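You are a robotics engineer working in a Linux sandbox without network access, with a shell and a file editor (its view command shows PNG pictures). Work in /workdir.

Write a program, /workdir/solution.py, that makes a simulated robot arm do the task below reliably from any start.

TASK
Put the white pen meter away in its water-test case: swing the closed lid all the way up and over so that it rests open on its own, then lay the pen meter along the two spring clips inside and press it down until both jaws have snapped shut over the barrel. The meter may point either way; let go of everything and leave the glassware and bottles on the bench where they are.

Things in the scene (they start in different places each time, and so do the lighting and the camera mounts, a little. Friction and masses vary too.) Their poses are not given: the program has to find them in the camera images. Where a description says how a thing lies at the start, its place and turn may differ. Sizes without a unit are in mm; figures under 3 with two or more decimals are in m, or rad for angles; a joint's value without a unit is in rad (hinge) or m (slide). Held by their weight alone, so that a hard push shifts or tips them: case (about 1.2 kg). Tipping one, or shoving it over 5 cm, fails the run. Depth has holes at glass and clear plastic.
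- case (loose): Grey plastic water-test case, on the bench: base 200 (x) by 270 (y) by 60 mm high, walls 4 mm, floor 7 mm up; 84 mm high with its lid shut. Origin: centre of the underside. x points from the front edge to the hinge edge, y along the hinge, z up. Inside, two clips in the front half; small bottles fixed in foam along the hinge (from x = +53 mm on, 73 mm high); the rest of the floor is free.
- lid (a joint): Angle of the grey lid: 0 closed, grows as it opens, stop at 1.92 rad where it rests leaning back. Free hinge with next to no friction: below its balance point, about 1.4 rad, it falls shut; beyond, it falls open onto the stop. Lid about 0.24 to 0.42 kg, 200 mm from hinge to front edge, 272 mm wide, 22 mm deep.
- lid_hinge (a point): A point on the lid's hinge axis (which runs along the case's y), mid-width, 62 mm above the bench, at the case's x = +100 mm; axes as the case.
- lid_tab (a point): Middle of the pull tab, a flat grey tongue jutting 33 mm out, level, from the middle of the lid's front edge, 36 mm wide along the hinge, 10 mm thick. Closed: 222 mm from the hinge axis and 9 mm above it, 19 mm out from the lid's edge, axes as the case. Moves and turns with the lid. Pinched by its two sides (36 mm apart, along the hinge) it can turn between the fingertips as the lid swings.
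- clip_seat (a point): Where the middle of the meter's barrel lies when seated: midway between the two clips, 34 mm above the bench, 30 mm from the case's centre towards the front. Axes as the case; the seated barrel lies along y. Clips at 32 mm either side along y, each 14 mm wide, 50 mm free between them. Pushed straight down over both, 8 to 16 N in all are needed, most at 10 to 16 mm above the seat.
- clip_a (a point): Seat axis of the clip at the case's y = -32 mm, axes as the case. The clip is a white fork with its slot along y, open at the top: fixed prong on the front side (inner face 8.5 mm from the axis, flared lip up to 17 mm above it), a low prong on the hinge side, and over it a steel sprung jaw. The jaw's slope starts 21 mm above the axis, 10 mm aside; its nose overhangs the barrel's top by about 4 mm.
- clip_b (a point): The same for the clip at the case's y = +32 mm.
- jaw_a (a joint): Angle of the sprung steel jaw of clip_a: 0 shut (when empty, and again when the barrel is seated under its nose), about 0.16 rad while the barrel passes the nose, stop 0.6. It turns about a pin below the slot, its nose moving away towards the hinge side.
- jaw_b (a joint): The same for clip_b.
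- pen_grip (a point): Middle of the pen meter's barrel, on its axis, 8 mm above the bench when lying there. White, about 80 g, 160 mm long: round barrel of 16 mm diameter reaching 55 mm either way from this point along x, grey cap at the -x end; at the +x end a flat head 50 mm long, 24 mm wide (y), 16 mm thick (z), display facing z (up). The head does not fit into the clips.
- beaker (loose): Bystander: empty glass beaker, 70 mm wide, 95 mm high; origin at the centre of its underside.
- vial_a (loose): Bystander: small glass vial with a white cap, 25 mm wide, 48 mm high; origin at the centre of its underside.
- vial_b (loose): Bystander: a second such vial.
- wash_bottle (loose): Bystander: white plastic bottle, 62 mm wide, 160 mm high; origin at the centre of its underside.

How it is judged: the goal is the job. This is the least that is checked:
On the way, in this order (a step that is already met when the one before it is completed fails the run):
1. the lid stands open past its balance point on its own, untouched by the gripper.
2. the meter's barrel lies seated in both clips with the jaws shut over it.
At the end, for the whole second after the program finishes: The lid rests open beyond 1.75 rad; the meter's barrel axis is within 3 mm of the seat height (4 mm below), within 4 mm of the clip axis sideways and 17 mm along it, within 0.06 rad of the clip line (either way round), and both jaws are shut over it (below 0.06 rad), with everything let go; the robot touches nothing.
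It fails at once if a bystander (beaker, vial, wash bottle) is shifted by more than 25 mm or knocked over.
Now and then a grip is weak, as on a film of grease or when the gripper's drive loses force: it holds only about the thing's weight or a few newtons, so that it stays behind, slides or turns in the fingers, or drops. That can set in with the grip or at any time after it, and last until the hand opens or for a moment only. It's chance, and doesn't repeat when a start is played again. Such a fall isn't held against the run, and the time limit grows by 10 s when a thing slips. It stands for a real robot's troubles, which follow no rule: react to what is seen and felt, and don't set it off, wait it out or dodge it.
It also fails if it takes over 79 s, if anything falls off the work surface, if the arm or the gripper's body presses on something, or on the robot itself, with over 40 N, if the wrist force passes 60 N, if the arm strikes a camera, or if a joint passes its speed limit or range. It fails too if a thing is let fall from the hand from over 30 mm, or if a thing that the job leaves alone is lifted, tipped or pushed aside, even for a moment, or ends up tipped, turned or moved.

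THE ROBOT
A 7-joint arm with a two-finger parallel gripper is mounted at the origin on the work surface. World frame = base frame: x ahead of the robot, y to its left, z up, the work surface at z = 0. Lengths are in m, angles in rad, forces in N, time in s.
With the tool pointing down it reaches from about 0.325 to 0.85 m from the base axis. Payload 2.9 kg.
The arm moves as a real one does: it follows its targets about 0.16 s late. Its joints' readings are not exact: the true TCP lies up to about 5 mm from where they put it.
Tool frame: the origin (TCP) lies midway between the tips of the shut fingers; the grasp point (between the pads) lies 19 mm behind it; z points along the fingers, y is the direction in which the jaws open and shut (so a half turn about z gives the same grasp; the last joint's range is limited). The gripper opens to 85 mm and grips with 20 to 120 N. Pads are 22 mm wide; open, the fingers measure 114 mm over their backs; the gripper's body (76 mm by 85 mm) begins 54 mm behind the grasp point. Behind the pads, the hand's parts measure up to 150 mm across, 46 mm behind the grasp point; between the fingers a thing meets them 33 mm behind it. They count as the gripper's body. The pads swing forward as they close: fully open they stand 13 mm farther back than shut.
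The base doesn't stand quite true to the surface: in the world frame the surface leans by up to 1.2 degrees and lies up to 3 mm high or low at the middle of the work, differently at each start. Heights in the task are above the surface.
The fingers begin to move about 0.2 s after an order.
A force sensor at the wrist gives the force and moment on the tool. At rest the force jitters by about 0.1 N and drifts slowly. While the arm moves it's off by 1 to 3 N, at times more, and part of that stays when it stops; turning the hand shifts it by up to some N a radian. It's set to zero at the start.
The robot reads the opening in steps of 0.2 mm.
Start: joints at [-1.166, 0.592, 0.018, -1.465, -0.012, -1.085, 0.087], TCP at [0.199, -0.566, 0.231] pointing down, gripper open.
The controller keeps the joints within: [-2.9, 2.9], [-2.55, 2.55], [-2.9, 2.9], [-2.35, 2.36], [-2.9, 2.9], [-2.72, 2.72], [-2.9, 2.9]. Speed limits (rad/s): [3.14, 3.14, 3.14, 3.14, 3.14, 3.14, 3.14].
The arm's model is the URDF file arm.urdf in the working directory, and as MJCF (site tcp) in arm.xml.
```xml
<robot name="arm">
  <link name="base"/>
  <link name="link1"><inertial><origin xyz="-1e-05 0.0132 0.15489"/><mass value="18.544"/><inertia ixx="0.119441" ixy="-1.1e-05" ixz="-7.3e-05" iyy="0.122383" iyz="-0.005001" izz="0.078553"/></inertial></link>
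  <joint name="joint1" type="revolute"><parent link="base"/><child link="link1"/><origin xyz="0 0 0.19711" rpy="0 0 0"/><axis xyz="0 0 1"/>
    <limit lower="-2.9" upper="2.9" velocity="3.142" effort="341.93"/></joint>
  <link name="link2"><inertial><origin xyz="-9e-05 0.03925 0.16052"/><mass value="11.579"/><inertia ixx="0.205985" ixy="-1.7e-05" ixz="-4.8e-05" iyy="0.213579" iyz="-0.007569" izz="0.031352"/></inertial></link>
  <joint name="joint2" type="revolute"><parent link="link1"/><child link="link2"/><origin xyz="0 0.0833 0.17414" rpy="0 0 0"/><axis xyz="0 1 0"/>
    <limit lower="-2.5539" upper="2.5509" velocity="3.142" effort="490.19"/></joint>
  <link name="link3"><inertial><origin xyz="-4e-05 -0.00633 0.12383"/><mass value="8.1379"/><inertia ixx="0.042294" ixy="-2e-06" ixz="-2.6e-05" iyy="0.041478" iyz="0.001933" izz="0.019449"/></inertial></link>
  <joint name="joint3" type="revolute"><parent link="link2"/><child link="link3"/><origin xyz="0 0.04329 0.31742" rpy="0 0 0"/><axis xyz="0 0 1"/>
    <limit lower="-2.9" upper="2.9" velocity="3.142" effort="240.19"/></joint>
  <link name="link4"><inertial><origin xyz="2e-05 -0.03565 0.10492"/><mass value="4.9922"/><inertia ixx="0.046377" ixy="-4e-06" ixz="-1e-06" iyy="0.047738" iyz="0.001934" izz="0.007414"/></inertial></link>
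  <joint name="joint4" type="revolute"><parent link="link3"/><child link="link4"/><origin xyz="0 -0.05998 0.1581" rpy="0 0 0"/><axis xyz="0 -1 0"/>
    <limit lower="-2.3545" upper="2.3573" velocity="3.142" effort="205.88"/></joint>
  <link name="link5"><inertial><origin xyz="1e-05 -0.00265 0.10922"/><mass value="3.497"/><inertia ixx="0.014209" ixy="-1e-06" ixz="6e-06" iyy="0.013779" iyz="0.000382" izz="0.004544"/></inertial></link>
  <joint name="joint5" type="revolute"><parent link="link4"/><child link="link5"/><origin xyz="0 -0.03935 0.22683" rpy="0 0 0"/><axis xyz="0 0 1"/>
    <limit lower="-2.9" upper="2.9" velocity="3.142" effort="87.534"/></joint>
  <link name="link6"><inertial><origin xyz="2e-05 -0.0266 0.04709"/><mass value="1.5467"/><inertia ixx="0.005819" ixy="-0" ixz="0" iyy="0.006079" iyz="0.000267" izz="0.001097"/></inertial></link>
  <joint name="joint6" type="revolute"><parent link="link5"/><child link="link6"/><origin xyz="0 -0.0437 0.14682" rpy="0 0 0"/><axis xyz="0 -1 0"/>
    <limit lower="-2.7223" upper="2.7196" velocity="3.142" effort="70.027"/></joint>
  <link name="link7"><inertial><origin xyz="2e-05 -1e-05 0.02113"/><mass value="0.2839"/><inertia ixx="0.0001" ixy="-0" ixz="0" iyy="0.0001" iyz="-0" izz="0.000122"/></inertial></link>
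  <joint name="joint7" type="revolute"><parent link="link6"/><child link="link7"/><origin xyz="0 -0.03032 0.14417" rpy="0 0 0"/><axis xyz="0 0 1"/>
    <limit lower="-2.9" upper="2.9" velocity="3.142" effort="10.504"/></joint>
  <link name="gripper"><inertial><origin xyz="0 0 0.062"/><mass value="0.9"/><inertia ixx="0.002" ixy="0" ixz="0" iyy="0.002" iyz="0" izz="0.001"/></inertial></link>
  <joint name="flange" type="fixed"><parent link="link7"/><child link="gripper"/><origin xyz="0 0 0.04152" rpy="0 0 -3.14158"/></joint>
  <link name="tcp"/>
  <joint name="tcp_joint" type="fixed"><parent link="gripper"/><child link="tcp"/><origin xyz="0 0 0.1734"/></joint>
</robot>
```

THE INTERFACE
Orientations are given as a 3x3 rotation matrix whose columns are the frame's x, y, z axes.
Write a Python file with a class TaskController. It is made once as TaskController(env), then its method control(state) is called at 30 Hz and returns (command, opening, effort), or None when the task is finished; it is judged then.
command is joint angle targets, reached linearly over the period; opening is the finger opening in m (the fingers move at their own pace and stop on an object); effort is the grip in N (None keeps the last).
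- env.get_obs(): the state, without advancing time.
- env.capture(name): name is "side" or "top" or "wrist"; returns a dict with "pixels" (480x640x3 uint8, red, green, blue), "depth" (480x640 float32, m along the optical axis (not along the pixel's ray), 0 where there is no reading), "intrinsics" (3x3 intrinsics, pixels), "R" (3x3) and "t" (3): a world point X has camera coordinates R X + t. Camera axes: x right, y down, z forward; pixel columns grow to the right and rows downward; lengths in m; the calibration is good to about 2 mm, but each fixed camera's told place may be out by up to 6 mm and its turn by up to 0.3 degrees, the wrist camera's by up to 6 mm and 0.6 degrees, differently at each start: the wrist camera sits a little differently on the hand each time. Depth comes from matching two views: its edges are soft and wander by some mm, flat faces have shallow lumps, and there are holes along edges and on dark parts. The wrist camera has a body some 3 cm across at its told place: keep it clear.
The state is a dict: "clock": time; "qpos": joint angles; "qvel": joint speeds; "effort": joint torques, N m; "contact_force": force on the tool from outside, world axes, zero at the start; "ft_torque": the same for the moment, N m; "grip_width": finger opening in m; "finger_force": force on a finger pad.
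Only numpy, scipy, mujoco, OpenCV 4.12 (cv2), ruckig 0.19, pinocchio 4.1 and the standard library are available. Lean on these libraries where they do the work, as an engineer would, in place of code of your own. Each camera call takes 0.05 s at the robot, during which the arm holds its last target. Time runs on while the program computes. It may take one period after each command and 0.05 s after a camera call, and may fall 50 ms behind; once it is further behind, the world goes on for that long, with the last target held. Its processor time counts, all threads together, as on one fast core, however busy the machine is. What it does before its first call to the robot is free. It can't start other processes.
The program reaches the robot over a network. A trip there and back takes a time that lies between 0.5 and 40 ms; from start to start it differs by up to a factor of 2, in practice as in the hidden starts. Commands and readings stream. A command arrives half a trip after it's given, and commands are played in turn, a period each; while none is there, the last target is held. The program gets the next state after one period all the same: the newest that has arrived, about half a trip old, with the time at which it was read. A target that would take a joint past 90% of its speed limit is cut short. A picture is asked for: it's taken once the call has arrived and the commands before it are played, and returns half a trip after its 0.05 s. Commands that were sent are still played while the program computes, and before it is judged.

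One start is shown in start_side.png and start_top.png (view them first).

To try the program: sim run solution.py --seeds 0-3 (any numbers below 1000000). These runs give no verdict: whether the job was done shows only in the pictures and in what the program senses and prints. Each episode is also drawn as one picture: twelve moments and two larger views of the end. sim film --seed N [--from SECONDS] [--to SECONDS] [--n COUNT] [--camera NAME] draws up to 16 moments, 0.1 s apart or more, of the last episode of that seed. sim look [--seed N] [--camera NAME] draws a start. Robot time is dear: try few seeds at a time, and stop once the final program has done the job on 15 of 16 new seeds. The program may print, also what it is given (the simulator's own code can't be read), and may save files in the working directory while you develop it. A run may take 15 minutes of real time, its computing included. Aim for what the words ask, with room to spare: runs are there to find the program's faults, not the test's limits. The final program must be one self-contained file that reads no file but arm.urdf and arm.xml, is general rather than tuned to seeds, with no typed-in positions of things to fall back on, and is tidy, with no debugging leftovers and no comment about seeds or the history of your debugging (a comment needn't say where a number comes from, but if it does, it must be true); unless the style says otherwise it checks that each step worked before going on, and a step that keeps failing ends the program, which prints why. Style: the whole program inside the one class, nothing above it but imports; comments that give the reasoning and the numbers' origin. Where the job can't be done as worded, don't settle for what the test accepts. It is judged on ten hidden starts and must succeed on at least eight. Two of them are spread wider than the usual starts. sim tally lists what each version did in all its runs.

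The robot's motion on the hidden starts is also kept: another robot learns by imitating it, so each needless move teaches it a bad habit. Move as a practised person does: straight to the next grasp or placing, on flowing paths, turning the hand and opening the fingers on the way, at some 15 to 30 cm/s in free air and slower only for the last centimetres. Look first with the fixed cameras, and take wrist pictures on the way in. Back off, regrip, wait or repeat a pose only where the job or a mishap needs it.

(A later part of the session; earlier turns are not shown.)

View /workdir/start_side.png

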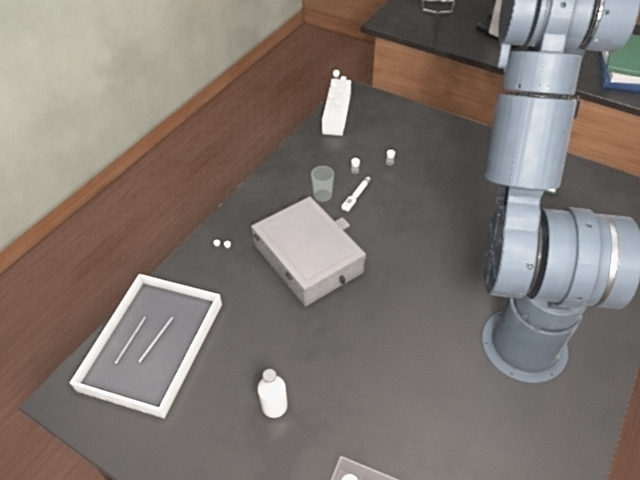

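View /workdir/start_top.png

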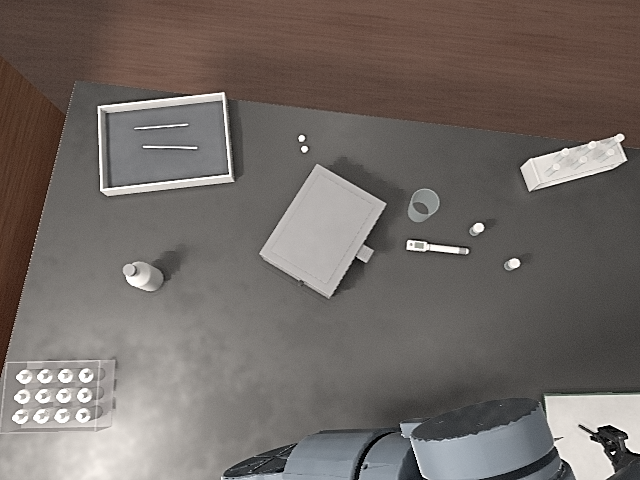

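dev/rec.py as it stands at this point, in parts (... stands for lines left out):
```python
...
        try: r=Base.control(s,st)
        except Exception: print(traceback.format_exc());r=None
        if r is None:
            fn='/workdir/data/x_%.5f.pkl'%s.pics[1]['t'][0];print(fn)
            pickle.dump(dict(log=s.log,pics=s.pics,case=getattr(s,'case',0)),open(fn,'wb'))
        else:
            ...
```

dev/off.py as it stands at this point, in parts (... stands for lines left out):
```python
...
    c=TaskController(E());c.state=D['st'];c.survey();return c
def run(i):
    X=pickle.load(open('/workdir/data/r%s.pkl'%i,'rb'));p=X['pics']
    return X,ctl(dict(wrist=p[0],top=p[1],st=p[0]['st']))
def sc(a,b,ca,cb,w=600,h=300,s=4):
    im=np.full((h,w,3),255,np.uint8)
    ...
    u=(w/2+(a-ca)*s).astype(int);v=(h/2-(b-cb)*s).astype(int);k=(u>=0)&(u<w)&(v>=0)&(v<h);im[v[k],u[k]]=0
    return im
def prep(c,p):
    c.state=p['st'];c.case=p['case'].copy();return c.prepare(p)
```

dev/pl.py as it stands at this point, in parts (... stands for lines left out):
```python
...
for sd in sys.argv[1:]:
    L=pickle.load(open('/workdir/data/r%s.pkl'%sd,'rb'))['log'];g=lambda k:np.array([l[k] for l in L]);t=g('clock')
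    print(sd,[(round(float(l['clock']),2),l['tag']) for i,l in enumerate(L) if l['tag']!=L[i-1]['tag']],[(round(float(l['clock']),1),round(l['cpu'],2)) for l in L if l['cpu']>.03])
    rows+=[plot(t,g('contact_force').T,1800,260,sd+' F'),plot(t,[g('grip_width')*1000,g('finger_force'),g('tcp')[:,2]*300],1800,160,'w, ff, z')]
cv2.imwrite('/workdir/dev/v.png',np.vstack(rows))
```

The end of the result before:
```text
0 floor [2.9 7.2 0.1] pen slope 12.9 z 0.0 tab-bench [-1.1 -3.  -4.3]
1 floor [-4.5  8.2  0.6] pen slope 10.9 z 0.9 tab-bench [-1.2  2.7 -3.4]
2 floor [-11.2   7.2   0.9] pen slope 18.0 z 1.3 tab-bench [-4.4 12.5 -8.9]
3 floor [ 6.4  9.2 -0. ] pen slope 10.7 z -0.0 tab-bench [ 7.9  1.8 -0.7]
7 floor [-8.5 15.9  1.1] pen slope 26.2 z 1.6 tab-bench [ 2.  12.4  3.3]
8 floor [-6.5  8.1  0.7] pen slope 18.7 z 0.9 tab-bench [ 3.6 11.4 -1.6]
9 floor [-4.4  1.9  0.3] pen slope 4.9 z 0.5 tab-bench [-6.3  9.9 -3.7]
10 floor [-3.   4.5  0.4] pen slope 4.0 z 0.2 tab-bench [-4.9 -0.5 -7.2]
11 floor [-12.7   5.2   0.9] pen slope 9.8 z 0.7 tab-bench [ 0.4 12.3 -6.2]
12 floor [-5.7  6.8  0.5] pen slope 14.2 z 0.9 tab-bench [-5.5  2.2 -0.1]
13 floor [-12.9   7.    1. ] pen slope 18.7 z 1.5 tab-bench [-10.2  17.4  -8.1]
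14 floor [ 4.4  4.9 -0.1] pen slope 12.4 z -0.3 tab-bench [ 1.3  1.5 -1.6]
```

```bash
cd /workdir; cp solution.py dev/v1.py; cat > solution.py <<'E'
from collections import deque

import cv2
import mujoco
import numpy as np
from ruckig import ControlInterface, InputParameter, OutputParameter, Result, Ruckig, Synchronization
from scipy import ndimage, stats
from scipy.spatial.transform import Rotation


class TaskController:
    """Opens the water-test case by its tab and presses the pen meter into its clips.

    The job is a generator that yields once per control period. The top camera gives the
    first aim (good to about 1 cm); a wrist picture on the way in refines each target.

    Everything is planned in the bench frame: the world frame, tilted onto the measured
    bench. A pose is (x, y, z, yaw, pitch, roll) of the TCP, pointing down at zero angles.
    The case's pose is (x, y, z, yaw). Units are m, rad, N and s.
    """

    class GiveUp(Exception):
        """A step cannot be done; the message says why."""

    DT = 1 / 30

    # From the task's description, in the case's frame (the tab: from the hinge, lid shut).
    HINGE = np.array([0.100, 0.0, 0.062])
    TAB = np.array([-0.223, 0.0, 0.009])  # 1 mm outside its middle, for room to the lid
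    SEAT = np.array([-0.030, 0.0, 0.034])
    FLOOR, FRONT_WALL, FOAM = 0.007, -0.096, 0.053
    RADIUS, CAP_END, SHOULDER, HEAD_END = 0.008, -0.055, 0.055, 0.105  # of the meter
    # Measured in wrist pictures: x of the shut lid's edge, |y| of the clip plate's ends.
    LID_EDGE, PLATE_END = -0.1035, 0.045

    LID_RELEASE = 1.89  # just short of the stop at 1.92, so that the lid settles softly
    # Bite: how far the TCP goes past the gripped point. At 11 mm the pads' corners clear
    # the lid's edge as the tab turns; at 5 mm the tips stay 3 mm above the bench.
    TAB_BITE, PEN_BITE = 0.011, 0.005
    TAB_OPENING, PEN_OPENING = 0.056, 0.034  # about 1 cm of play on either side
    TRAVEL = 0.12  # TCP height that clears the 95 mm beaker
    FAST = 0.28

    # Joint friction over servo gain, as an angle: a little under the values fitted to the
    # arm's response in free air, so that it is not overcompensated.
    STICTION = np.array([4.5, 6.3, 0.0, 5.4, 4.5, 6.3, 2.2]) * 1e-3

    def __init__(self, env):
        cv2.setNumThreads(1)
        self.env = env
        self.model = mujoco.MjModel.from_xml_path("arm.xml")
        self.data = mujoco.MjData(self.model)
        self.otg, self.plan, self.next = Ruckig(6, self.DT), InputParameter(6), OutputParameter(6)
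        self.plan.max_velocity = [self.FAST] * 3 + [1.5] * 3
        self.plan.max_acceleration = [0.9] * 3 + [4.0] * 3
        self.plan.max_jerk = [6.0] * 3 + [25.0] * 3
        self.plan.synchronization = Synchronization.Phase
        self.bench_R, self.bench_p = np.eye(3), np.zeros(3)
        self.opening, self.effort = 0.085, 20.0
        self.direction, self.absorbed = np.zeros(7), np.zeros(7)
        self.forces = deque(maxlen=6)
        self.pen = None  # (barrel's middle, axis towards the head, picture), while up to date
        self.script = self.job()

    def control(self, state):
        self.state = state
        self.forces.append(state["contact_force"])
        try:
            next(self.script)
        except StopIteration:
            return None
        except self.GiveUp as reason:
            print(f"Giving up: {reason}.")
            return None
        return self.q + self.friction_lead(), self.opening, self.effort

    # --------------------------------------------------------------------------- the job

    def job(self):
        self.survey()
        yield from self.insist(self.open_lid, 4, "the lid cannot be opened")
        yield from self.insist(self.stow_pen, 5, "the meter cannot be seated in its clips")
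        print("Done: the lid rests open and the meter is seated.")

    def insist(self, step, tries, complaint):
        """Runs a step, which returns what went wrong, until nothing does."""
        for _ in range(tries):
            trouble = yield from step()
            if not trouble:
                return
            print(f"{self.state['clock']:.1f} s: {trouble}.")
        raise self.GiveUp(complaint)

    def survey(self):
        self.q = self.q_before = self.state["qpos"].copy()
        top = self.env.capture("top")
        if not any(self.calibrate_wrist(self.env.capture("wrist")) for _ in range(3)):
            raise self.GiveUp("the wrist camera does not show the finger pads")
        self.find_bench(top)
        self.overview = self.plan_view(self.with_points(top))
        self.case = self.find_case(self.overview)
        self.pen_spot = self.spot_pen(self.overview, on_bench=True)
        p, R = self.hand()
        self.hold(np.r_[p, Rotation.from_matrix(R * [1, -1, -1]).as_euler("ZYX")])

    # --------------------------------------------------------------------------- the lid

    def open_lid(self):
        # The lightest grip lets the tab turn between the pads most freely.
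        self.opening, self.effort = self.TAB_OPENING, 20.0
        self.choose_swing()
        yield from self.move(self.at_height(self.tab_pose(0), self.TRAVEL + 0.01), blend=0.012)
        if not self.refine_tab(self.look()):
            return "the wrist camera does not show the tab"
        if (yield from self.descend(self.tab_pose(0), 0.06)):
            return "the fingers met something on the way to the tab"
        unloaded = self.force()
        if not (yield from self.pinch(0.036)):
            yield from self.release(self.TAB_OPENING)
            return "the fingers missed the tab"
        angle = yield from self.swing(unloaded)
        yield from self.release(0.048)
        if angle < 1.2:  # well short of the balance point at 1.4: no need to look
            return "the lid did not come up with the fingers"
        # A lid that got away near its balance point takes a moment to fall either way.
        for camera in ("wrist", "side") * 4:
            angle = self.lid_angle(self.look(camera))
            if angle > 1.7 or angle < 0.2:
                break
            yield from self.wait(0.15)
        if not angle > 1.7:
            return "the lid fell shut"
        # Leave towards the front, rising a little to pass over the lid's rim.
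        away = np.r_[self.case_axes() @ [-0.055, 0, 0.02], 0, 0, 0]
        yield from self.move(self.pose() + away, blend=0.035)
        return None

    def tab_pose(self, angle, give=0.0):
        """The hand's pose on the tab at a lid angle, `give` farther from the hinge."""
        tab = self.TAB * (1 + give / np.linalg.norm(self.TAB))
        pivot = self.from_case(self.HINGE + Rotation.from_euler("y", angle).apply(tab))
        lean = np.interp(angle, [0, self.LID_RELEASE], self.leans)
        return self.grip_pose(pivot, [self.case[3] + self.tab_turn, lean, 0], self.TAB_BITE)

    def choose_swing(self):
        """Picks the hand's turn, and the least lean that keeps both ends in reach."""
        self.tab_turn, self.leans = 0.0, [0.0, 0.0]
        ends = self.tab_pose(0), self.tab_pose(self.LID_RELEASE)
        self.tab_turn = self.grip_yaw(self.case[3], self.pose()[3], *ends) - self.case[3]
        for end, angles in enumerate(([0.0], [1.5, self.LID_RELEASE])):
            for lean in sorted(np.linspace(-0.6, 0.6, 13), key=abs):
                self.leans[end] = lean
                if all(self.within_reach(self.tab_pose(angle)) for angle in angles):
                    break
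            else:
                raise self.GiveUp("the lid's swing is out of reach")

    def swing(self, unloaded):
        """Takes the tab round the hinge and returns the angle at which that ended."""
        otg, arc, now = Ruckig(1, self.DT), InputParameter(1), OutputParameter(1)
        arc.target_position = [self.LID_RELEASE]
        arc.max_velocity, arc.max_acceleration, arc.max_jerk = [0.85], [1.8], [8.0]  # 19 cm/s
        give, result = 0.0, Result.Working
        while result == Result.Working:
            result = otg.update(arc, now)
            now.pass_to_input(arc)
            angle, before = now.new_position[0], self.pose()
            # The arm is stiff and the case light: on an exact circle it pulls hard enough to
            # lift the hinge side. So the radius shrinks by 3 mm towards the top and yields to
            # the radial force, aiming at a light push, which the bench takes.
            spoke = self.hand()[0] + [0, 0, self.TAB_BITE] - self.from_case(self.HINGE)
            load = self.state["contact_force"] - unloaded
            push = load @ spoke / np.linalg.norm(spoke)
            give += 0.0004 * (push - 3.0 * np.sin(angle)) * self.DT
            self.hold(self.tab_pose(angle, give - 0.003 * np.sin(angle) ** 2))
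            yield
            jammed = np.linalg.norm(load) > 35
            if self.state["grip_width"] < 0.03 or (jammed and angle > 1.6):
                self.plan.current_velocity = list((self.pose() - before) / self.DT)
                break
            if jammed:  # let go here it would slam shut, so take it back down
                arc.target_position = [0.0]
        return angle

    # --------------------------------------------------------------------- the pen meter

    def stow_pen(self):
        if self.pen is None:
            yield from self.approach_pen()
        if self.pen is None:
            return "the cameras do not show the meter"
        (middle, axis, picture), self.pen = self.pen, None
        grasp, shift, self.opening = self.choose_grasp(middle, axis, picture)
        head = np.sign(axis @ self.orientation(grasp[3:])[:, 0])  # its side, along the tool's x
        # At the pads' friction of about 0.5 a 40 N grip holds well over the 16 N of the press,
        # yet slides before the wrist's 60 N limit.
        self.effort = 40.0
        if (yield from self.descend(grasp, 0.04)) and self.pose()[2] > grasp[2] + 0.003:
            yield from self.rise()
            return "the fingers met something on the way to the meter"
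        if not (yield from self.pinch(2 * self.RADIUS)):
            yield from self.let_go()
            return "the fingers missed the barrel"

        # The 22 mm pads have 14 mm of play between the clips: a grip farther off is no use there.
        if abs(shift) > 0.012:
            yield from self.lay_down(head, shift, droop=0.0)
            return "the meter had to be moved to where its middle can be gripped"
        if self.on_clip_line(middle, axis, height=0.03, slope=0.3):
            held = 0.0, self.PEN_BITE  # it rests on the clips and only needs pressing
        else:
            held = yield from self.carry()
        if self.pen_lost():
            yield from self.let_go()
            return "the meter slipped out of the fingers"
        if held is None:
            # It can hang by about 1.1 rad before its cap end meets the hand.
            yield from self.lay_down(head, shift, droop=1.1)
            return "the meter turned in the fingers"

        yield from self.press(self.seat_pose(*held))
        yield from self.let_go(0.1)
        # The jaws are sprung: with the barrel level at seat height they are shut over it,
        # whereas a barrel held up by a jaw lies 10 mm or more higher at that clip.
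        picture = self.look()
        self.refine_seat(picture)
        self.pen = self.fit_pen(picture, self.from_case(self.SEAT), self.case[3] + np.pi / 2)
        if self.pen is None or not self.on_clip_line(*self.pen[:2], height=0.003, slope=0.055):
            return "the meter is not down in both clips"
        return None

    def approach_pen(self):
        """Goes above the meter and measures it. A lost meter is looked for first."""
        spot, self.pen_spot = self.pen_spot, None
        spot = (spot or self.spot_pen(self.plan_view(self.look()))
                or self.spot_pen(self.plan_view(self.look("top")), on_bench=True))
        if spot is None:
            yield from self.rise(0.3)
            spot = self.spot_pen(self.plan_view(self.look()))
        if spot is None:
            return
        hover = self.at_height(np.r_[spot[0], self.pen_yaw(*spot), 0, 0], self.TRAVEL)
        yield from self.move(hover, blend=0.012)
        picture = self.look()
        spot = self.spot_pen(self.plan_view(picture)) or spot
        self.pen = self.fit_pen(picture, *spot)

    def pen_yaw(self, point, yaw):
        """The way round to grip that needs least turning from here on to the clips."""
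        now = self.pose()[3]
        over_clips = self.seat_pose(0, 0)[3]
        arrived = np.linalg.norm(point[:2] - self.pose()[:2]) < 0.07
        return self.grip_yaw(yaw, now if arrived else (now + over_clips) / 2, point)

    def choose_grasp(self, middle, axis, picture):
        """(pose, distance from the barrel's middle, opening) of the best grasp with room.

        First choice is 5 mm towards the heavy head, which then overhangs the clips less.
        """
        yaw = self.pen_yaw(middle, np.arctan2(axis[1], axis[0]))
        pitch = -np.arctan(axis[2] / (axis[:2] @ [np.cos(yaw), np.sin(yaw)]))
        points = picture["points"][picture["solid"]]
        points = points[np.linalg.norm(points - middle, axis=1) < 0.15]
        for shift in (0.005, 0.0, 0.01, -0.005, 0.02, 0.03, 0.04, -0.02, -0.035):
            pose = self.grip_pose(middle + shift * axis, [yaw, pitch, 0], self.PEN_BITE)
            x, y, z = ((points - pose[:3]) @ self.orientation(pose[3:])).T
            # The hand's outline over the distance behind the tips, from wrist depth pictures
            # of the fingers and the given size of the body.
            thick = np.interp(-z, [0.04, 0.07, 0.073], [0.012, 0.019, 0.04])
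            wide = np.interp(-z, [0.015, 0.017, 0.044, 0.055, 0.09], [0.008, 0.014, 0.015, 0.036, 0.05])
            beside = (z < -0.002) & (np.abs(x) < thick) & (np.abs(y) > self.RADIUS + 0.003)
            for opening in (self.PEN_OPENING, 0.025):
                if np.sum(beside & (np.abs(y) < opening / 2 + wide)) < 10:
                    return pose, shift, opening
        raise self.GiveUp("there is no room for the fingers beside the meter")

    def pen_lost(self):
        return self.state["grip_width"] < 1.5 * self.RADIUS

    def seat_pose(self, pitch, bite):
        seat = self.from_case(self.SEAT)
        yaw = self.grip_yaw(self.case[3] + np.pi / 2, self.pose()[3], seat)
        return self.grip_pose(seat, [yaw, pitch, 0], bite)

    def carry(self):
        """Brings the meter above the clips. Returns how it is held, or None if it slipped.

        Its 0.8 N is lost in the moving force sensor's error, so the camera has to tell
        whether it hangs down, before it is taken past the glassware and the case's wall.
        """
        if (yield from self.rise(blend=0.025, until=self.pen_lost)):
            return None
        held = self.pen_in_hand(self.look())
        if held is None:
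            return None
        hover = self.at_height(self.seat_pose(*held), self.TRAVEL - 0.01)
        if (yield from self.move(hover, blend=0.008, until=self.pen_lost)):
            return None
        for _ in range(3):
            picture = self.look()
            held = self.pen_in_hand(picture)
            if held is None or self.refine_seat(picture):
                return held
            yield from self.move(hover)
        raise self.GiveUp("the wrist camera does not show the inside of the case")

    def press(self, seated):
        # The barrel can first touch a jaw 29 mm above the seat (21 mm and its radius).
        if self.pose()[2] > seated[2] + 0.04:
            yield from self.move(self.above(seated, 0.032), sink=0.04)
        unloaded = self.force()

        def blocked():
            # The jaws take up to 16 N, but over the last 3 mm only the seat itself resists.
            limit = 8 if self.hand()[0][2] < seated[2] + 0.003 else 25
            return (self.state["contact_force"] - unloaded)[2] > limit

        # The seat is hard and the arm answers late, hence the crawl at the very end.
        if ((yield from self.move(self.above(seated, 0.003), 0.04, sink=0.01, until=blocked))
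                or (yield from self.move(seated, 0.01, until=blocked))):
            self.ease_off()

    def lay_down(self, head, shift, droop):
        """Puts the held meter on the nearest clear piece of bench, for a fresh grip.

        If it droops, its head touches first; the hand then follows an arc about the head's
        end, so that the meter turns level in the lightened grip.
        """
        place, yaw = self.clear_place(), self.pose()[3]
        towards_head = head * np.array([np.cos(yaw), np.sin(yaw), 0])
        end, lever = place + 0.08 * towards_head, self.HEAD_END - shift
        arc = [np.r_[end + lever * ([0, 0, np.sin(a)] - np.cos(a) * towards_head), yaw, 0, 0]
               for a in np.r_[np.arange(droop, 0.3, -0.3), 0]]
        far = np.linalg.norm(place[:2] - self.pose()[:2]) > 0.05
        height = self.TRAVEL + far * lever * np.sin(droop)
        route = [self.at_height(self.pose(), height), self.at_height(arc[0], height), *arc[:-1]]
        for pose in route:
            if pose[2] < self.pose()[2] - 0.01:
                self.effort = 20.0
            if (yield from self.move(pose, 0.16, blend=0.012, until=self.pen_lost)):
                break
        else:
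            yield from self.descend(arc[-1], 0.03)
        yield from self.let_go()

    def on_clip_line(self, middle, axis, height, slope):
        x, y, z = np.abs(self.to_case(middle) - self.SEAT)
        across, _, up = np.abs(axis @ self.case_axes())
        return x < 0.004 and y < 0.015 and z < height and across < 0.06 and up < slope

    # ---------------------------------------------------------------------------- motion

    def move(self, goal, speed=FAST, blend=0.0, sink=0.0, until=None):
        """Moves straight to a pose. Returns True if `until` cut the move short.

        Moves flow into each other: with `blend` this one hands over that far before its
        goal, which rounds the corner; with `sink` it arrives going down at that speed.
        """
        way = np.abs(goal[:3] - self.pose()[:3]) + 1e-9
        self.plan.max_velocity = [max(sink, speed * way.max() / np.linalg.norm(way))] * 3 + [1.5] * 3
        self.plan.target_position, self.plan.target_velocity = list(goal), [0, 0, -sink, 0, 0, 0]
        while True:
            moving = self.advance()
            yield
            if until and until():
                return True
            left = goal - self.pose()
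            if not moving or (np.linalg.norm(left[:3]) < blend and np.abs(left[3:]).max() < 0.15):
                return False

    def advance(self):
        result = self.otg.update(self.plan, self.next)
        self.next.pass_to_input(self.plan)
        self.q = self.ik(self.pose(), self.q)
        return result == Result.Working

    def rise(self, height=TRAVEL, **options):
        return (yield from self.move(self.at_height(self.pose(), height), **options))

    def descend(self, goal, slow):
        """Goes down to a pose, the last 12 mm slowly. Returns True if something was in the way."""
        unloaded = self.force()

        def touched():
            return (self.state["contact_force"] - unloaded)[2] > 8  # the sensor errs by 3 N

        if ((yield from self.move(self.above(goal, 0.012), sink=slow, until=touched))
                or (yield from self.move(goal, slow, until=touched))):
            self.ease_off()
            return True
        return False

    def ease_off(self):
        """Takes the target, which runs ahead of the arm, back to the arm's real height."""
        self.hold(np.r_[self.pose()[:2], self.hand()[0][2], self.pose()[3:]])

    def hold(self, pose):
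        self.plan.current_position = list(pose)
        self.plan.current_velocity = self.plan.current_acceleration = [0.0] * 6
        self.q = self.ik(pose, self.q)

    def wait(self, seconds):
        for _ in range(round(seconds / self.DT)):
            yield

    def force(self):
        return np.mean(self.forces, axis=0)

    def pinch(self, width):
        """Closes the fingers. Returns whether they stopped on a thing of that width.

        They start about as late as the arm arrives, so there is no need to wait for it.
        """
        self.opening = 0.0
        for _ in range(30):
            before = self.state["grip_width"]
            yield
            if before < width + 0.004 and abs(self.state["grip_width"] - before) < 0.0005:
                break
        return abs(self.state["grip_width"] - width) < 0.004

    def release(self, opening):
        """Opens the fingers, braking the arm meanwhile if it still moves."""
        self.opening = opening
        self.plan.control_interface, self.plan.target_velocity = ControlInterface.Velocity, [0.0] * 6
        for _ in range(45):
            moving = self.advance()
            yield
            if not moving and self.state["grip_width"] > opening - 0.008:
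                self.plan.control_interface = ControlInterface.Position
                return
        raise self.GiveUp("the fingers do not open")

    def let_go(self, height=TRAVEL):
        yield from self.release(self.PEN_OPENING)
        yield from self.rise(height)

    def friction_lead(self):
        """Offset of the joint targets that carries each joint through its friction.

        A reversing joint sticks for some 10 mrad, about 6 mm at the hand. The lead fades as
        the servo's integrator takes over, which (from logged motion) has a time constant of
        0.25 s and pauses while any joint is faster than roughly 0.3 rad/s.
        """
        step, self.q_before = self.q - self.q_before, self.q
        self.direction = np.clip(self.direction + step / 0.001, -1, 1)
        lead = self.STICTION * self.direction - self.absorbed
        if np.abs(step).max() < 0.3 * self.DT:
            self.absorbed += lead * self.DT / 0.25
        return lead

    # ------------------------------------------------------------- frames and kinematics

    @staticmethod
    def orientation(angles):
        return Rotation.from_euler("ZYX", angles).as_matrix() * [1, -1, -1]

    @staticmethod
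    def above(pose, height):
        return pose + [0, 0, height, 0, 0, 0]

    def at_height(self, pose, height):
        return np.r_[pose[:2], self.case[2] + height, pose[3:]]

    def pose(self):
        return np.array(self.plan.current_position)

    def grip_pose(self, point, angles, bite):
        return np.r_[point + bite * self.orientation(angles)[:, 2], angles]

    @staticmethod
    def grip_yaw(yaw, wanted, *places):
        """Of the half turns of a grasp, the one nearest `wanted` that the last joint allows.

        That joint (limit 2.9) stands at the first one's angle less the yaw; the arm's
        sideways offset puts the first about 0.08 rad past the place's bearing.
        """
        options = yaw + np.pi * np.arange(-2, 3)
        twist = np.max([np.abs(np.arctan2(p[1], p[0]) + 0.08 - options) for p in places], axis=0)
        return options[np.argmin(np.where(twist < 2.75, np.abs(options - wanted), np.inf))]

    def within_reach(self, pose):
        # From the arm's model: the wrist lies 359 mm behind the TCP, the shoulder 371 mm up,
        # and between them the arm spans 344 mm when folded and 850 mm when straight.
        wrist = self.bench_R @ (pose[:3] - 0.359 * self.orientation(pose[3:])[:, 2]) + self.bench_p
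        return 0.36 < np.linalg.norm(wrist - [0, 0, 0.371]) < 0.825

    def case_axes(self):
        return Rotation.from_euler("z", self.case[3]).as_matrix()

    def from_case(self, point):
        return self.case_axes() @ point + self.case[:3]

    def to_case(self, points):
        return (points - self.case[:3]) @ self.case_axes()

    def fk(self, q):
        self.data.qpos[:] = q
        mujoco.mj_kinematics(self.model, self.data)
        tcp = self.data.site("tcp")
        return self.bench_R.T @ (tcp.xpos - self.bench_p), self.bench_R.T @ tcp.xmat.reshape(3, 3)

    def hand(self):
        return self.fk(self.state["qpos"])

    def ik(self, pose, q):
        """Damped least squares from q; the third joint stays put, which keeps the elbow up."""
        goal_R, J = self.orientation(pose[3:]), np.zeros((6, 7))
        for _ in range(3):
            p, R = self.fk(q)
            turn = Rotation.from_matrix(goal_R @ R.T).as_rotvec()
            error = np.r_[self.bench_R @ (pose[:3] - p), self.bench_R @ turn]
            mujoco.mj_comPos(self.model, self.data)
            mujoco.mj_jacSite(self.model, self.data, J[:3], J[3:], self.model.site("tcp").id)
            J[:, 2] = 0
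            q = q + J.T @ np.linalg.solve(J @ J.T + 1e-4 * np.eye(6), error)
        if np.linalg.norm(error) > 0.003 or np.any(np.abs(q) > self.model.jnt_range[:, 1] - 0.01):
            raise self.GiveUp("the next pose is out of the arm's reach")
        return q

    # --------------------------------------------------------------- pictures and points

    @staticmethod
    def peak(values, width):
        """The centre of the densest cluster of values."""
        bins = np.arange(values.min() - width, values.max() + width, width / 2)
        centre = bins[np.convolve(np.histogram(values, bins)[0], [1, 2, 1], "same").argmax()] + width / 4
        for _ in range(3):
            centre = values[np.abs(values - centre) < width].mean()
        return centre

    @staticmethod
    def fit_line(x, y, gate):
        """(slope, intercept), ignoring points farther than `gate` from the median line."""
        few = slice(None, None, 1 + len(x) // 150)
        line = stats.siegelslopes(y[few], x[few])[:2]
        close = np.abs(np.polyval(line, x) - y) < gate
        return np.polyfit(x[close], y[close], 1) if close.sum() > 5 else np.array(line)

    @staticmethod
    def fit_plane(x, y, z, level, gates):
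        """(a, b, c) of z = a x + b y + c, starting level and using ever closer points."""
        terms, plane = np.c_[x, y, np.ones_like(x)], np.array([0, 0, level])
        for gate in gates:
            close = np.abs(terms @ plane - z) < gate
            plane = np.linalg.lstsq(terms[close], z[close], rcond=None)[0]
        return plane

    @staticmethod
    def disc(size):
        return cv2.getStructuringElement(cv2.MORPH_ELLIPSE, (size, size))

    @staticmethod
    def camera_points(picture, stride=1):
        K, z = picture["intrinsics"], picture["depth"][::stride, ::stride]
        v, u = np.ogrid[:480:stride, :640:stride]
        return np.dstack([(u - K[0, 2]) / K[0, 0] * z, (v - K[1, 2]) / K[1, 1] * z, z])

    def to_bench(self, picture, points):
        R = picture["R"]
        return (points - (picture["t"] + R @ self.bench_p)) @ (R @ self.bench_R)

    def with_points(self, picture):
        seen = picture["depth"] > 0
        points = self.to_bench(picture, self.camera_points(picture)[seen])
        return dict(picture, points=points, grey=picture["pixels"][..., 1][seen])

    def look(self, camera="wrist"):
        """A picture with its points in the bench frame, those of the hand itself left out."""
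        picture = self.env.capture(camera)
        if camera != "wrist":
            return self.with_points(picture)
        picture = dict(picture, t=picture["t"] + self.eye_R @ self.eye_error)
        points, depth = self.camera_points(picture, 2), picture["depth"][::2, ::2]
        x, y, z = np.moveaxis(points @ self.eye_R + self.eye, 2, 0)
        outside_gap = np.abs(y) > self.state["grip_width"] / 2 - 0.001
        fingers = (z < 0) & (np.abs(x) < 0.014 - 0.3 * z) & outside_gap
        hand = (depth > 0) & (fingers | ((z < -0.045) & (x < 0.045)))
        keep = (depth > 0) & (cv2.dilate(hand.astype(np.uint8), self.disc(7)) == 0)
        # Soft depth edges leave points in mid-air; those on gentle slopes are real surface.
        solid = cv2.morphologyEx(depth, cv2.MORPH_GRADIENT, self.disc(3)) < 0.005
        return dict(picture, points=self.to_bench(picture, points[keep]), solid=solid[keep],
                    grey=picture["pixels"][::2, ::2, 1][keep], in_tool=(x[keep], y[keep], z[keep]))

    def plan_view(self, picture, cell=0.004):
        """Maps, as seen from above, of (place, height, brightness, seen) for all low things."""
        points, grey = picture["points"], picture["grey"]
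        keep = (np.abs(points[:, 2] - 0.05) < 0.07) & (np.hypot(points[:, 0], points[:, 1]) < 1.0)
        if not keep.any():
            raise self.GiveUp("a camera does not show the bench")
        points, grey = points[keep], grey[keep]
        corner = points[:, :2].min(axis=0)
        cells = np.rint((points[:, :2] - corner) / cell).astype(int)
        shape = cells.max(axis=0) + 1
        index = np.ravel_multi_index(cells.T, shape)
        count, *totals = (np.bincount(index, weights, shape.prod()).reshape(shape)
                          for weights in (None, points[:, 2], grey))
        gap, nearest = ndimage.distance_transform_edt(count == 0, return_indices=True)
        height, light = ((total / np.maximum(count, 1))[tuple(nearest)].astype(np.float32) for total in totals)
        return dict(corner=corner, cell=cell, height=height, light=light, seen=gap < 1.5)

    # ----------------------------------------------------------------------- calibration

    def calibrate_wrist(self, picture):
        """Finds the wrist camera's mounting error (up to 6 mm) from the open pads it sees.

        Each pad gives a corner in the tool frame: the flank that faces the camera (x), the
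        inner face (y) and the tip (z). Called while the bench frame is still the world's.
        """
        p, R = self.hand()
        self.eye_R = picture["R"] @ R
        eye = R.T @ (self.to_bench(picture, np.zeros(3)) - p)
        points = self.camera_points(picture)[picture["depth"] > 0] @ self.eye_R + eye
        pads = points[np.abs(points[:, 2] + 0.032) < 0.008]
        not_bench = (picture["depth"] < 0.22).astype(np.float32)
        corners = []
        for side in (-1, 1):
            x, y = pads[pads[:, 1] * side > 0, :2].T
            if len(x) < 200:
                return False
            flank, face = self.peak(x, 0.001), self.peak(y, 0.001)
            # Both again, away from the edge that they share and that the depth rounds off.
            on_face = (flank - x > 0.004) & (flank - x < 0.015) & (np.abs(y - face) < 0.002)
            on_flank = ((y - face) * side > 0.0015) & ((y - face) * side < 0.005) & (np.abs(x - flank) < 0.002)
            if min(on_face.sum(), on_flank.sum()) < 30:
                return False
            flank, face = np.median(x[on_flank]), np.median(y[on_face])
            # The tip is where a strip laid along the flank runs out over the distant bench.
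            ys, zs = np.meshgrid(face + side * np.linspace(0.001, 0.005, 9), np.linspace(-0.028, 0, 140))
            strip = np.c_[np.full(ys.size, flank), ys.ravel(), zs.ravel()]
            u, v, w = picture["intrinsics"] @ self.eye_R @ (strip - eye).T
            covered = ndimage.map_coordinates(not_bench, [v / w, u / w], order=1).mean()
            corners.append([flank, face, -0.028 * (1 - covered)])
        # A true camera shows the flank just inside half the pads' 22 mm, and the visible tip
        # 16 mm behind the TCP (found by touching the bench while the camera measured it).
        self.eye_error = np.mean(corners, axis=0) - [0.0105, 0.0, -0.016]
        self.eye = eye - self.eye_error
        return np.linalg.norm(self.eye_error) < 0.014

    def find_bench(self, picture):
        x, y, z = self.to_bench(picture, self.camera_points(picture, 4)).reshape(-1, 3).T
        work = (x > 0.2) & (np.hypot(x, y) < 0.95)
        a, b, c = self.fit_plane(x[work], y[work], z[work], 0.0, (0.03, 0.012, 0.007, 0.005, 0.005))
        self.bench_R, self.bench_p = Rotation.from_rotvec([b, -a, 0]).as_matrix(), np.array([0, 0, c])

    # ------------------------------------------------------------------ finding the case

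    def find_case(self, view):
        """The shut case: a slab of the lid's size and height, its front marked by the tab."""
        high = (view["seen"] & (np.abs(view["height"] - 0.08) < 0.018)).astype(np.uint8)
        slabs = cv2.morphologyEx(high, cv2.MORPH_CLOSE, self.disc(3))
        slabs = cv2.morphologyEx(slabs, cv2.MORPH_OPEN, self.disc(21))  # takes the tab off
        outlines = cv2.findContours(slabs, cv2.RETR_EXTERNAL, cv2.CHAIN_APPROX_NONE)[0]
        boxes = [cv2.minAreaRect(np.ascontiguousarray(outline[..., ::-1])) for outline in outlines]
        misfit = [np.abs(np.sort(box[1]) * view["cell"] - [0.203, 0.272]).max() for box in boxes]
        if min(misfit, default=1) > 0.03:
            raise self.GiveUp("the top camera shows no shut case")
        centre, (a, b), degrees = boxes[np.argmin(misfit)]
        yaw = np.radians(degrees) + (np.pi / 2 if a > b else 0)
        x, y = ((np.argwhere(high) - centre) * view["cell"] @ self.orientation([yaw, 0, 0])[:2, :2]).T
        tab = x[(np.abs(y) < 0.018) & (np.abs(np.abs(x) - 0.122) < 0.012)]
        return np.r_[view["corner"] + np.array(centre) * view["cell"], 0, yaw - np.pi * (tab.sum() > 0)]

    def refine_tab(self, picture):
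        """Corrects the shut case's pose: z by the bench, x and yaw by the lid's edge, y by the tab."""
        x, y, z = self.to_case(picture["points"]).T
        bench = z[np.abs(z) < 0.025]
        if len(bench) < 500:
            return False
        level = self.peak(bench, 0.002)
        top = (np.abs(z - level - 0.083) < 0.003) & (np.abs(x + 0.09) < 0.05) & (np.abs(y) < 0.11)
        if top.sum() < 1000:
            return False
        edge, bins, _ = stats.binned_statistic(y[top], x[top], "min", np.arange(-0.11, 0.111, 0.004))
        seen = np.isfinite(edge)
        slope, front = self.fit_line(bins[:-1][seen] + 0.002, edge[seen], 0.002)
        tab = (np.abs(x - front + 0.02) < 0.012) & (np.abs(y) < 0.06) & (np.abs(z - level - 0.076) < 0.004)
        if tab.sum() < 200:
            return False
        side = y[tab].mean()
        self.case = np.r_[self.from_case([front + slope * side - 0.02, side, level]), self.case[3] - slope]
        self.case[:3] = self.from_case([0.02 - self.LID_EDGE, 0, 0])
        return True

    def lid_angle(self, picture):
        """The angle at which a slab like the lid holds most points; nan if none holds enough."""
        x, y, z = (self.to_case(picture["points"]) - self.HINGE).T
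        near = (np.abs(y) < 0.13) & (np.abs(np.hypot(x, z) - 0.145) < 0.065) & (z > 0.005)
        angles = np.linspace(0, 1.92, 33)
        depth = np.outer(np.sin(angles), x[near]) + np.outer(np.cos(angles), z[near])
        counts = (np.abs(depth - 0.016) < 0.011).sum(axis=1)
        return angles[counts.argmax()] if counts.max() > 250 else np.nan

    def refine_seat(self, picture):
        """Corrects the open case's pose, which the swing may have changed by a few mm.

        The held meter hides the clips, and flat faces measure better anyway: the foam and
        the front wall give x and yaw, the floor z, and the end of the clips' plate y.
        """
        x, y, z = self.to_case(picture["points"]).T
        off_plate = (x > 0.01) | (np.abs(y) > self.PLATE_END + 0.012)
        floor = (np.abs(x) < 0.045) & (np.abs(y) < 0.12) & (np.abs(z - self.FLOOR) < 0.01) & off_plate
        off = x - np.where(x > -0.02, self.FOAM, self.FRONT_WALL)
        faces = (np.abs(off) < 0.03) & (np.abs(y) < 0.11) & (np.abs(z - 0.025) < 0.01)
        if self.to_case(self.to_bench(picture, np.zeros(3)))[0] < self.FRONT_WALL + 0.016:
            faces &= x > 0  # from out here the wall's inner face is not in view
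        if floor.sum() < 500 or faces.sum() < 200:
            return False
        slope, shift = self.fit_line(y[faces], off[faces], 0.002)
        plane = self.fit_plane(x[floor], y[floor], z[floor], self.peak(z[floor], 0.0015), (0.002, 0.001))
        level = plane @ [self.SEAT[0], 0, 1] - self.FLOOR
        self.case = np.r_[self.from_case([shift, 0, level]), self.case[3] - slope]

        # The plate stands 2.5 mm proud: going outwards on the camera's side, the running sum
        # of the heights over half that step peaks at its end.
        side = np.sign(np.sin(self.pose()[3] - self.case[3]))
        proud = z - np.c_[x, y] @ plane[:2] - plane[2] - 0.00125
        strip = (np.abs(x - shift - self.SEAT[0]) < 0.021) & (np.abs(y * side - 0.06) < 0.04) & (np.abs(proud) < 0.003)
        if strip.sum() > 200:
            order = np.argsort(y[strip] * side)
            along = y[strip][order][np.cumsum(proud[strip][order]).argmax()] - self.PLATE_END * side
            if abs(along) < 0.02:
                self.case[:3] = self.from_case([0, along, 0])
        return True

    def clear_place(self):
        """The nearest point in easy reach, before the case, with 12 cm of bare bench around it."""
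        view = self.overview
        bare = view["seen"] & (view["height"] < 0.022)  # glass is unseen; the meter's old place is bare
        room = ndimage.distance_transform_edt(bare) * view["cell"]
        places = view["corner"] + np.argwhere(room > 0.12) * view["cell"]
        places = np.c_[places, np.full(len(places), self.case[2] + self.RADIUS)]
        easy = np.abs(np.hypot(places[:, 0], places[:, 1]) - 0.59) < 0.16
        places = places[easy & (self.to_case(places)[:, 0] < 0)]
        if not len(places):
            raise self.GiveUp("there is no clear place to put the meter down")
        return places[np.linalg.norm(places - self.pose()[:3], axis=1).argmin()]

    # ----------------------------------------------------------------- finding the meter

    def spot_pen(self, view, on_bench=False):
        """Rough (centre, yaw) of the meter, or None: the best raised, white, free-lying bar."""
        ridge, white = (cv2.morphologyEx(view[name], cv2.MORPH_TOPHAT, self.disc(11)) for name in ("height", "light"))
        # Lying flat it is 16 mm high, which tells it from the rims of trays and racks.
        possible = view["seen"] & (view["height"] < (0.024 if on_bench else 0.11))
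        likely = np.clip(ridge / 0.010, 0, 1) * np.clip(0.4 + white / 100, 0, 1) * possible
        likely = cv2.morphologyEx(likely, cv2.MORPH_OPEN, self.disc(3))
        cells = np.argwhere(cv2.blur(likely, (3, 3)) > 0.5)
        if not len(cells):
            return None
        # Probes on and around a bar of the meter's size, as complex numbers, at every turn.
        along = np.linspace(-0.075, 0.075, 18)
        bar = np.add.outer([-0.004j, 0, 0.004j], along).ravel()
        around = np.r_[along - 0.02j, along + 0.02j, np.outer([-1, 1], [0.088, 0.092, 0.096]).ravel()]
        yaws = np.arange(0, np.pi, np.pi / 48)
        probes = np.outer(np.exp(1j * yaws), np.r_[bar, around]) / view["cell"]
        margin = int(np.abs(probes).max()) + 1
        padded = np.pad(likely, margin)
        steps = (np.rint(probes.real) * padded.shape[1] + np.rint(probes.imag)).astype(int)
        values = padded.take(((cells + margin) @ [padded.shape[1], 1])[:, None, None] + steps)
        scores = values[..., :len(bar)].mean(axis=2) - values[..., len(bar):].mean(axis=2)
        best, turn = np.unravel_index(scores.argmax(), scores.shape)
        if scores.max() < 0.5:  # in full view the meter scores about 0.8 or more
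            return None
        centre = view["corner"] + cells[best] * view["cell"]
        return np.r_[centre, view["height"][tuple(cells[best])] - self.RADIUS], yaws[turn]

    def fit_pen(self, picture, centre, yaw):
        """Measures the meter, level or not, near a rough place. None if it is not there."""
        R = Rotation.from_euler("z", yaw).as_matrix()
        points = (picture["points"] - centre) @ R
        points = points[(np.abs(points[:, 0]) < 0.14) & (np.abs(points[:, 1]) < 0.022)]
        x, y, z = points.T
        # Barrel and head are equally thick, so their crest is one line: `rise` is its height
        # and `drift` its sideways place along x.
        crest = (np.abs(x) < 0.07) & (np.abs(y) < 0.005)
        if crest.sum() < 100:
            return None
        tops, bins, _ = stats.binned_statistic(x[crest], z[crest], "max", np.arange(-0.07, 0.071, 0.004))
        seen = np.isfinite(tops)
        rise, drift = self.fit_line(bins[:-1][seen] + 0.002, tops[seen], 0.002), np.zeros(2)
        for _ in range(2):
            back = (np.abs(np.polyval(rise, x) - z - 0.001) < 0.003) & (np.abs(y - np.polyval(drift, x)) < 0.016)
            if back.sum() < 100:
                return None
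            drift = np.polyfit(x[back], y[back], 1)
            across = np.abs(y - np.polyval(drift, x))
            crest = back & (across < 0.0025)
            if crest.sum() < 30:
                return None
            rise = np.polyfit(x[crest], z[crest], 1)
        axis = np.array([1, drift[0], rise[0]])
        axis /= np.linalg.norm(axis)
        origin = np.array([0, drift[1], rise[1] - self.RADIUS / axis[0]])

        # Slide the meter's outline along that line, both ways round. Points at crest height
        # vote for it, lower ones against; higher ones hide it and have no say.
        along, below = (points - origin) @ axis, np.polyval(rise, x) - z
        vote = np.where(np.abs(below) < 0.004, 1.0, -1.0 * (below > 0))
        bins = np.arange(-0.2, 0.2001, 0.002)
        shift, sign = (grid.ravel() for grid in np.meshgrid(np.arange(-0.07, 0.07, 0.001), [-1, 1]))

        def support(strip, start, end):
            votes, voters = (np.histogram(along[strip], bins, weights=w)[0] for w in (vote[strip], None))
            total = np.r_[0, np.cumsum(votes / np.maximum(voters, 1))] * 0.002
            return sign * (np.interp(shift + sign * end, bins, total) - np.interp(shift + sign * start, bins, total))

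        length = support(across < 0.005, self.CAP_END, self.HEAD_END)
        head = support(np.abs(across - 0.0095) < 0.001, self.SHOULDER, self.HEAD_END)  # wider than the barrel
        best = np.argmax(length + head)
        if length[best] < 0.08:  # less than half of it
            return None
        return centre + R @ (origin + shift[best] * axis), sign[best] * R @ axis, picture

    def pen_in_hand(self, picture):
        """(hand pitch that levels the held meter, its bite), or None if it is gone or far turned."""
        x, y, z = picture["in_tool"]
        crest = (np.abs(y) < 0.003) & (np.abs(x - 0.015) < 0.03) & (np.abs(z + 0.015) < 0.035)
        if crest.sum() < 100:
            return None
        slope, top = self.fit_line(x[crest], z[crest], 0.0015)
        on_line = np.abs(z[crest] - top - slope * x[crest]) < 0.0015
        pitch = np.arctan(slope)
        if on_line.sum() < 100 or abs(pitch) > 0.2:  # beyond, the head hangs lower than the beaker's rim
            return None
        return -pitch, -top - self.RADIUS / np.cos(pitch)
E
cat > dev/rec.py <<'E'
import pickle,time,traceback
exec(open('/workdir/solution.py').read())
np.set_printoptions(precision=1,suppress=True,linewidth=200)
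Base=TaskController
class Env:
    def __init__(s,e,c): s.e=e;s.c=c
    def capture(s,n):
        p=s.e.capture(n);s.c.pics.append(dict(p,name=n,st=s.c.state,case=np.copy(getattr(s.c,'case',0))));return p
class TaskController(Base):
    def __init__(s,env):
        s.log=[];s.pics=[];Base.__init__(s,Env(env,s))
    def refine_seat(s,p):
        o=s.case.copy();r=Base.refine_seat(s,p);print('seat',r,np.r_[-s.to_case(o[:3]),s.case[3]-o[3]]*1000);return r
    def pen_in_hand(s,p):
        r=Base.pen_in_hand(s,p);print('held',r and np.array(r)*1000);return r
    def lid_angle(s,p):
        r=Base.lid_angle(s,p);print('lid %.2f'%r,s.leans,'%.1f'%s.tab_turn);return r
    def fit_pen(s,*a):
        r=Base.fit_pen(s,*a);print('pen',r and np.r_[s.to_case(r[0])-s.SEAT,r[1]@s.case_axes()]*1000);return r
    def choose_grasp(s,*a):
        r=Base.choose_grasp(s,*a);print('grasp',r[1:]);return r
    def fault(s,tag,r): return r
    def control(s,st):
        t0=time.process_time()
        try: r=Base.control(s,st)
        except Exception: print(traceback.format_exc());r=None
        if r is None:
            fn='/workdir/data/x_%.5f.pkl'%s.pics[0]['t'][0];print(fn)
            pickle.dump(dict(log=s.log,pics=s.pics,case=getattr(s,'case',0)),open(fn,'wb'))
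        else:
            g=s.script;tag=[]
            while g is not None and hasattr(g,'gi_code'): tag.append(g.gi_code.co_name);g=g.gi_yieldfrom
            tag='/'.join(tag[2:]);r=s.fault(tag,r)
            s.log.append(dict(st,cmd=r[0],q=s.q,pose=s.pose(),tcp=s.hand()[0],open=r[1],tag=tag,cpu=time.process_time()-t0,case=s.case.copy()))
        return r
E
python - <<'E'
s=open('dev/off.py').read()
s=s.replace("dict(wrist=p[0],top=p[1],st=p[0]['st'])","{p[0]['name']:p[0],p[1]['name']:p[1],'st':p[0]['st']}")
s=s.replace("return c.prepare(p)","c.env=type('E',(),dict(capture=lambda s,n:dict(p)))();return c.look(p['name'])")
open('dev/off.py','w').write(s)
s=open('dev/pl.py').read()
s=s.replace("g('tcp')[:,2]*300]","g('tcp')[:,2]*300,np.linalg.norm(np.gradient(g('tcp'),t,axis=0),axis=1)*200]")
open('dev/pl.py','w').write(s)
import sys;sys.path.insert(0,'dev')
from off import *
for i in range(20):
    c=ctl(load(i));print(i,c.case,c.pen_spot[0],c.eye_error*1000,c.clear_place())
for sd in(0,1,2,3,7,8,9,10,11,12,13,14):
    X,c=run(sd);P=X['pics'];o=[c.refine_tab(prep(c,P[2])),c.lid_angle(prep(c,P[3]))]
    p=prep(c,P[4]);pen=c.fit_pen(p,*c.spot_pen(c.plan_view(p)));o+=[c.choose_grasp(*pen)[1:]]
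    c.plan.current_position=list(X['log'][-1]['pose']);p=prep(c,P[-1]);c.refine_seat(p);pen=c.fit_pen(p,c.from_case(c.SEAT),c.case[3]+np.pi/2)
    print(sd,*o,(c.to_case(pen[0])-c.SEAT)*1000,c.choose_grasp(*pen)[1:],c.spot_pen(c.plan_view(p)) is not None,c.spot_pen(c.plan_view(prep(c,P[3]))))
E
```

```text
0 [0.5864 0.0251 0.     1.0958] [ 0.5386 -0.3196  0.0063] [-2.7334  2.3489 -1.336 ] [ 0.4026 -0.6316  0.008 ]
1 [0.4537 0.1386 0.     1.8623] [ 0.4986 -0.375   0.0085] [-1.939  -3.877  -1.4864] [ 0.3826 -0.635   0.008 ]
2 [0.6408 0.1085 0.     1.1526] [ 0.4565 -0.1945  0.004 ] [-4.1343  0.9996  1.5866] [ 0.4605 -0.5225  0.008 ]
3 [ 0.6433 -0.0088  0.      1.5708] [ 0.4373 -0.4068  0.0008] [ 1.4496  0.667  -3.3449] [ 0.4613 -0.5148  0.008 ]
4 [0.5418 0.1962 0.     1.1071] [ 0.5606 -0.2002  0.0054] [1.8772 0.3623 3.7704] [ 0.3766 -0.6442  0.008 ]
5 [0.5718 0.0392 0.     1.3258] [ 0.5078 -0.4328  0.0103] [4.1829 1.6185 3.7423] [ 0.4238 -0.6168  0.008 ]
6 [0.5597 0.0844 0.     1.3473] [ 0.5358 -0.3005  0.0044] [ 0.45    2.2432 -3.8002] [ 0.3678 -0.6005  0.008 ]
7 [0.504  0.1707 0.     1.2793] [ 0.4981 -0.293   0.0064] [ 0.3882 -1.2459 -0.308 ] [ 0.4741 -0.581   0.008 ]
8 [0.4547 0.0896 0.     1.7258] [ 0.5003 -0.3912  0.0078] [-0.4697 -1.8471 -1.9923] [ 0.3923 -0.6352  0.008 ]
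9 [0.5106 0.1874 0.     1.7234] [ 0.519  -0.1941  0.0032] [ 0.5219  2.598  -0.9751] [ 0.423  -0.6181  0.008 ]
10 [0.5388 0.0397 0.     1.2278] [ 0.461  -0.3688  0.0038] [-2.6562 -3.5363  3.0385] [ 0.385  -0.5528  0.008 ]
11 [0.628  0.0722 0.     1.1071] [ 0.466  -0.3238  0.0027] [-4.1315  1.5672  2.647 ] [ 0.45   -0.5998  0.008 ]
12 [0.4606 0.1947 0.     1.2036] [ 0.5379 -0.2487  0.0055] [ 2.3265  0.025  -2.383 ] [ 0.4339 -0.4807  0.008 ]
13 [0.6153 0.0156 0.     1.2925] [ 0.4863 -0.209   0.0098] [ 0.1819  3.0473 -1.6586] [ 0.3863 -0.605   0.008 ]
14 [0.6536 0.0015 0.     1.8063] [ 0.6424 -0.1959  0.003 ] [-1.9504  1.8473  0.0607] [ 0.4264 -0.6159  0.008 ]
15 [0.5198 0.0851 0.     1.1071] [ 0.4786 -0.2733  0.0033] [ 1.8416 -5.043  -3.9925] [ 0.4426 -0.6053  0.008 ]
16 [0.4819 0.1932 0.     1.3567] [ 0.5836 -0.2614  0.0084] [-2.5565 -0.7591 -3.0242] [ 0.3996 -0.6334  0.008 ]
17 [0.523  0.1039 0.     1.4181] [ 0.4505 -0.1562  0.0043] [ 4.2864 -0.7832 -3.9279] [ 0.3705 -0.6482  0.008 ]
18 [0.6533 0.0699 0.     1.1777] [ 0.5595 -0.1779  0.0027] [-2.7302  1.1826 -3.8961] [ 0.4235 -0.6179  0.008 ]
19 [0.5759 0.1746 0.     1.1233] [ 0.4228 -0.3367  0.0067] [-1.0144 -2.753   0.8213] [ 0.4068 -0.6287  0.008 ]
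0 True 1.8599999999999999 (0.005, 0.034) [ 0.0076 -2.9996 -0.0711] (0.005, 0.034) True (array([0.5636, 0.1135, 0.0583]), np.float64(2.748893571891069))
1 True 1.8599999999999999 (0.005, 0.034) [-0.1621  5.9995  0.3146] (0.005, 0.034) True (array([0.4486, 0.209 , 0.0481]), np.float64(0.32724923474893675))
2 True 1.8599999999999999 (0.005, 0.034) [-0.4118  4.999   0.4837] (0.005, 0.034) True (array([0.6655, 0.1711, 0.056 ]), np.float64(2.6834437249412812))
3 True 1.8599999999999999 (0.005, 0.034) [-0.3966  6.9991 -0.0385] (0.005, 0.034) True (array([0.6543, 0.0751, 0.0649]), np.float64(0.0))
7 True 1.8599999999999999 (0.005, 0.034) [-0.3979  2.9988  0.5957] (0.005, 0.034) True (array([0.4593, 0.2575, 0.0537]), np.float64(2.8143434188408563))
8 True 1.7999999999999998 (0.005, 0.034) [-0.6428  2.9994  0.2799] (0.005, 0.034) True (array([0.4616, 0.1728, 0.0432]), np.float64(0.1308996938995747))
9 True 1.8599999999999999 (0.005, 0.034) [-0.4839  4.9999  0.1388] (0.005, 0.034) True (array([0.4235, 0.2513, 0.0391]), np.float64(0.1308996938995747))
10 True 1.8599999999999999 (0.005, 0.034) [-0.071   6.9996 -0.0892] (0.005, 0.034) True (array([0.5051, 0.1226, 0.0426]), np.float64(2.8143434188408563))
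11 True 1.8599999999999999 (0.005, 0.034) [ 0.0585 -2.9999 -0.1903] (0.005, 0.034) True (array([0.6725, 0.1408, 0.0591]), np.float64(2.6834437249412812))
12 True 1.8599999999999999 (0.005, 0.034) [-0.3492  4.9993  0.3608] (0.005, 0.034) True (array([0.4307, 0.2835, 0.0497]), np.float64(2.8143434188408563))
13 True 1.8599999999999999 (0.005, 0.034) [-0.405   2.9995  0.5263] (0.005, 0.034) True (array([0.6356, 0.0859, 0.0498]), np.float64(2.8143434188408563))
14 True 1.8599999999999999 (0.005, 0.034) [ 0.0402 -0.9999 -0.2757] (0.005, 0.034) True (array([0.5771, 0.0551, 0.049 ]), np.float64(0.19634954084936207))
```

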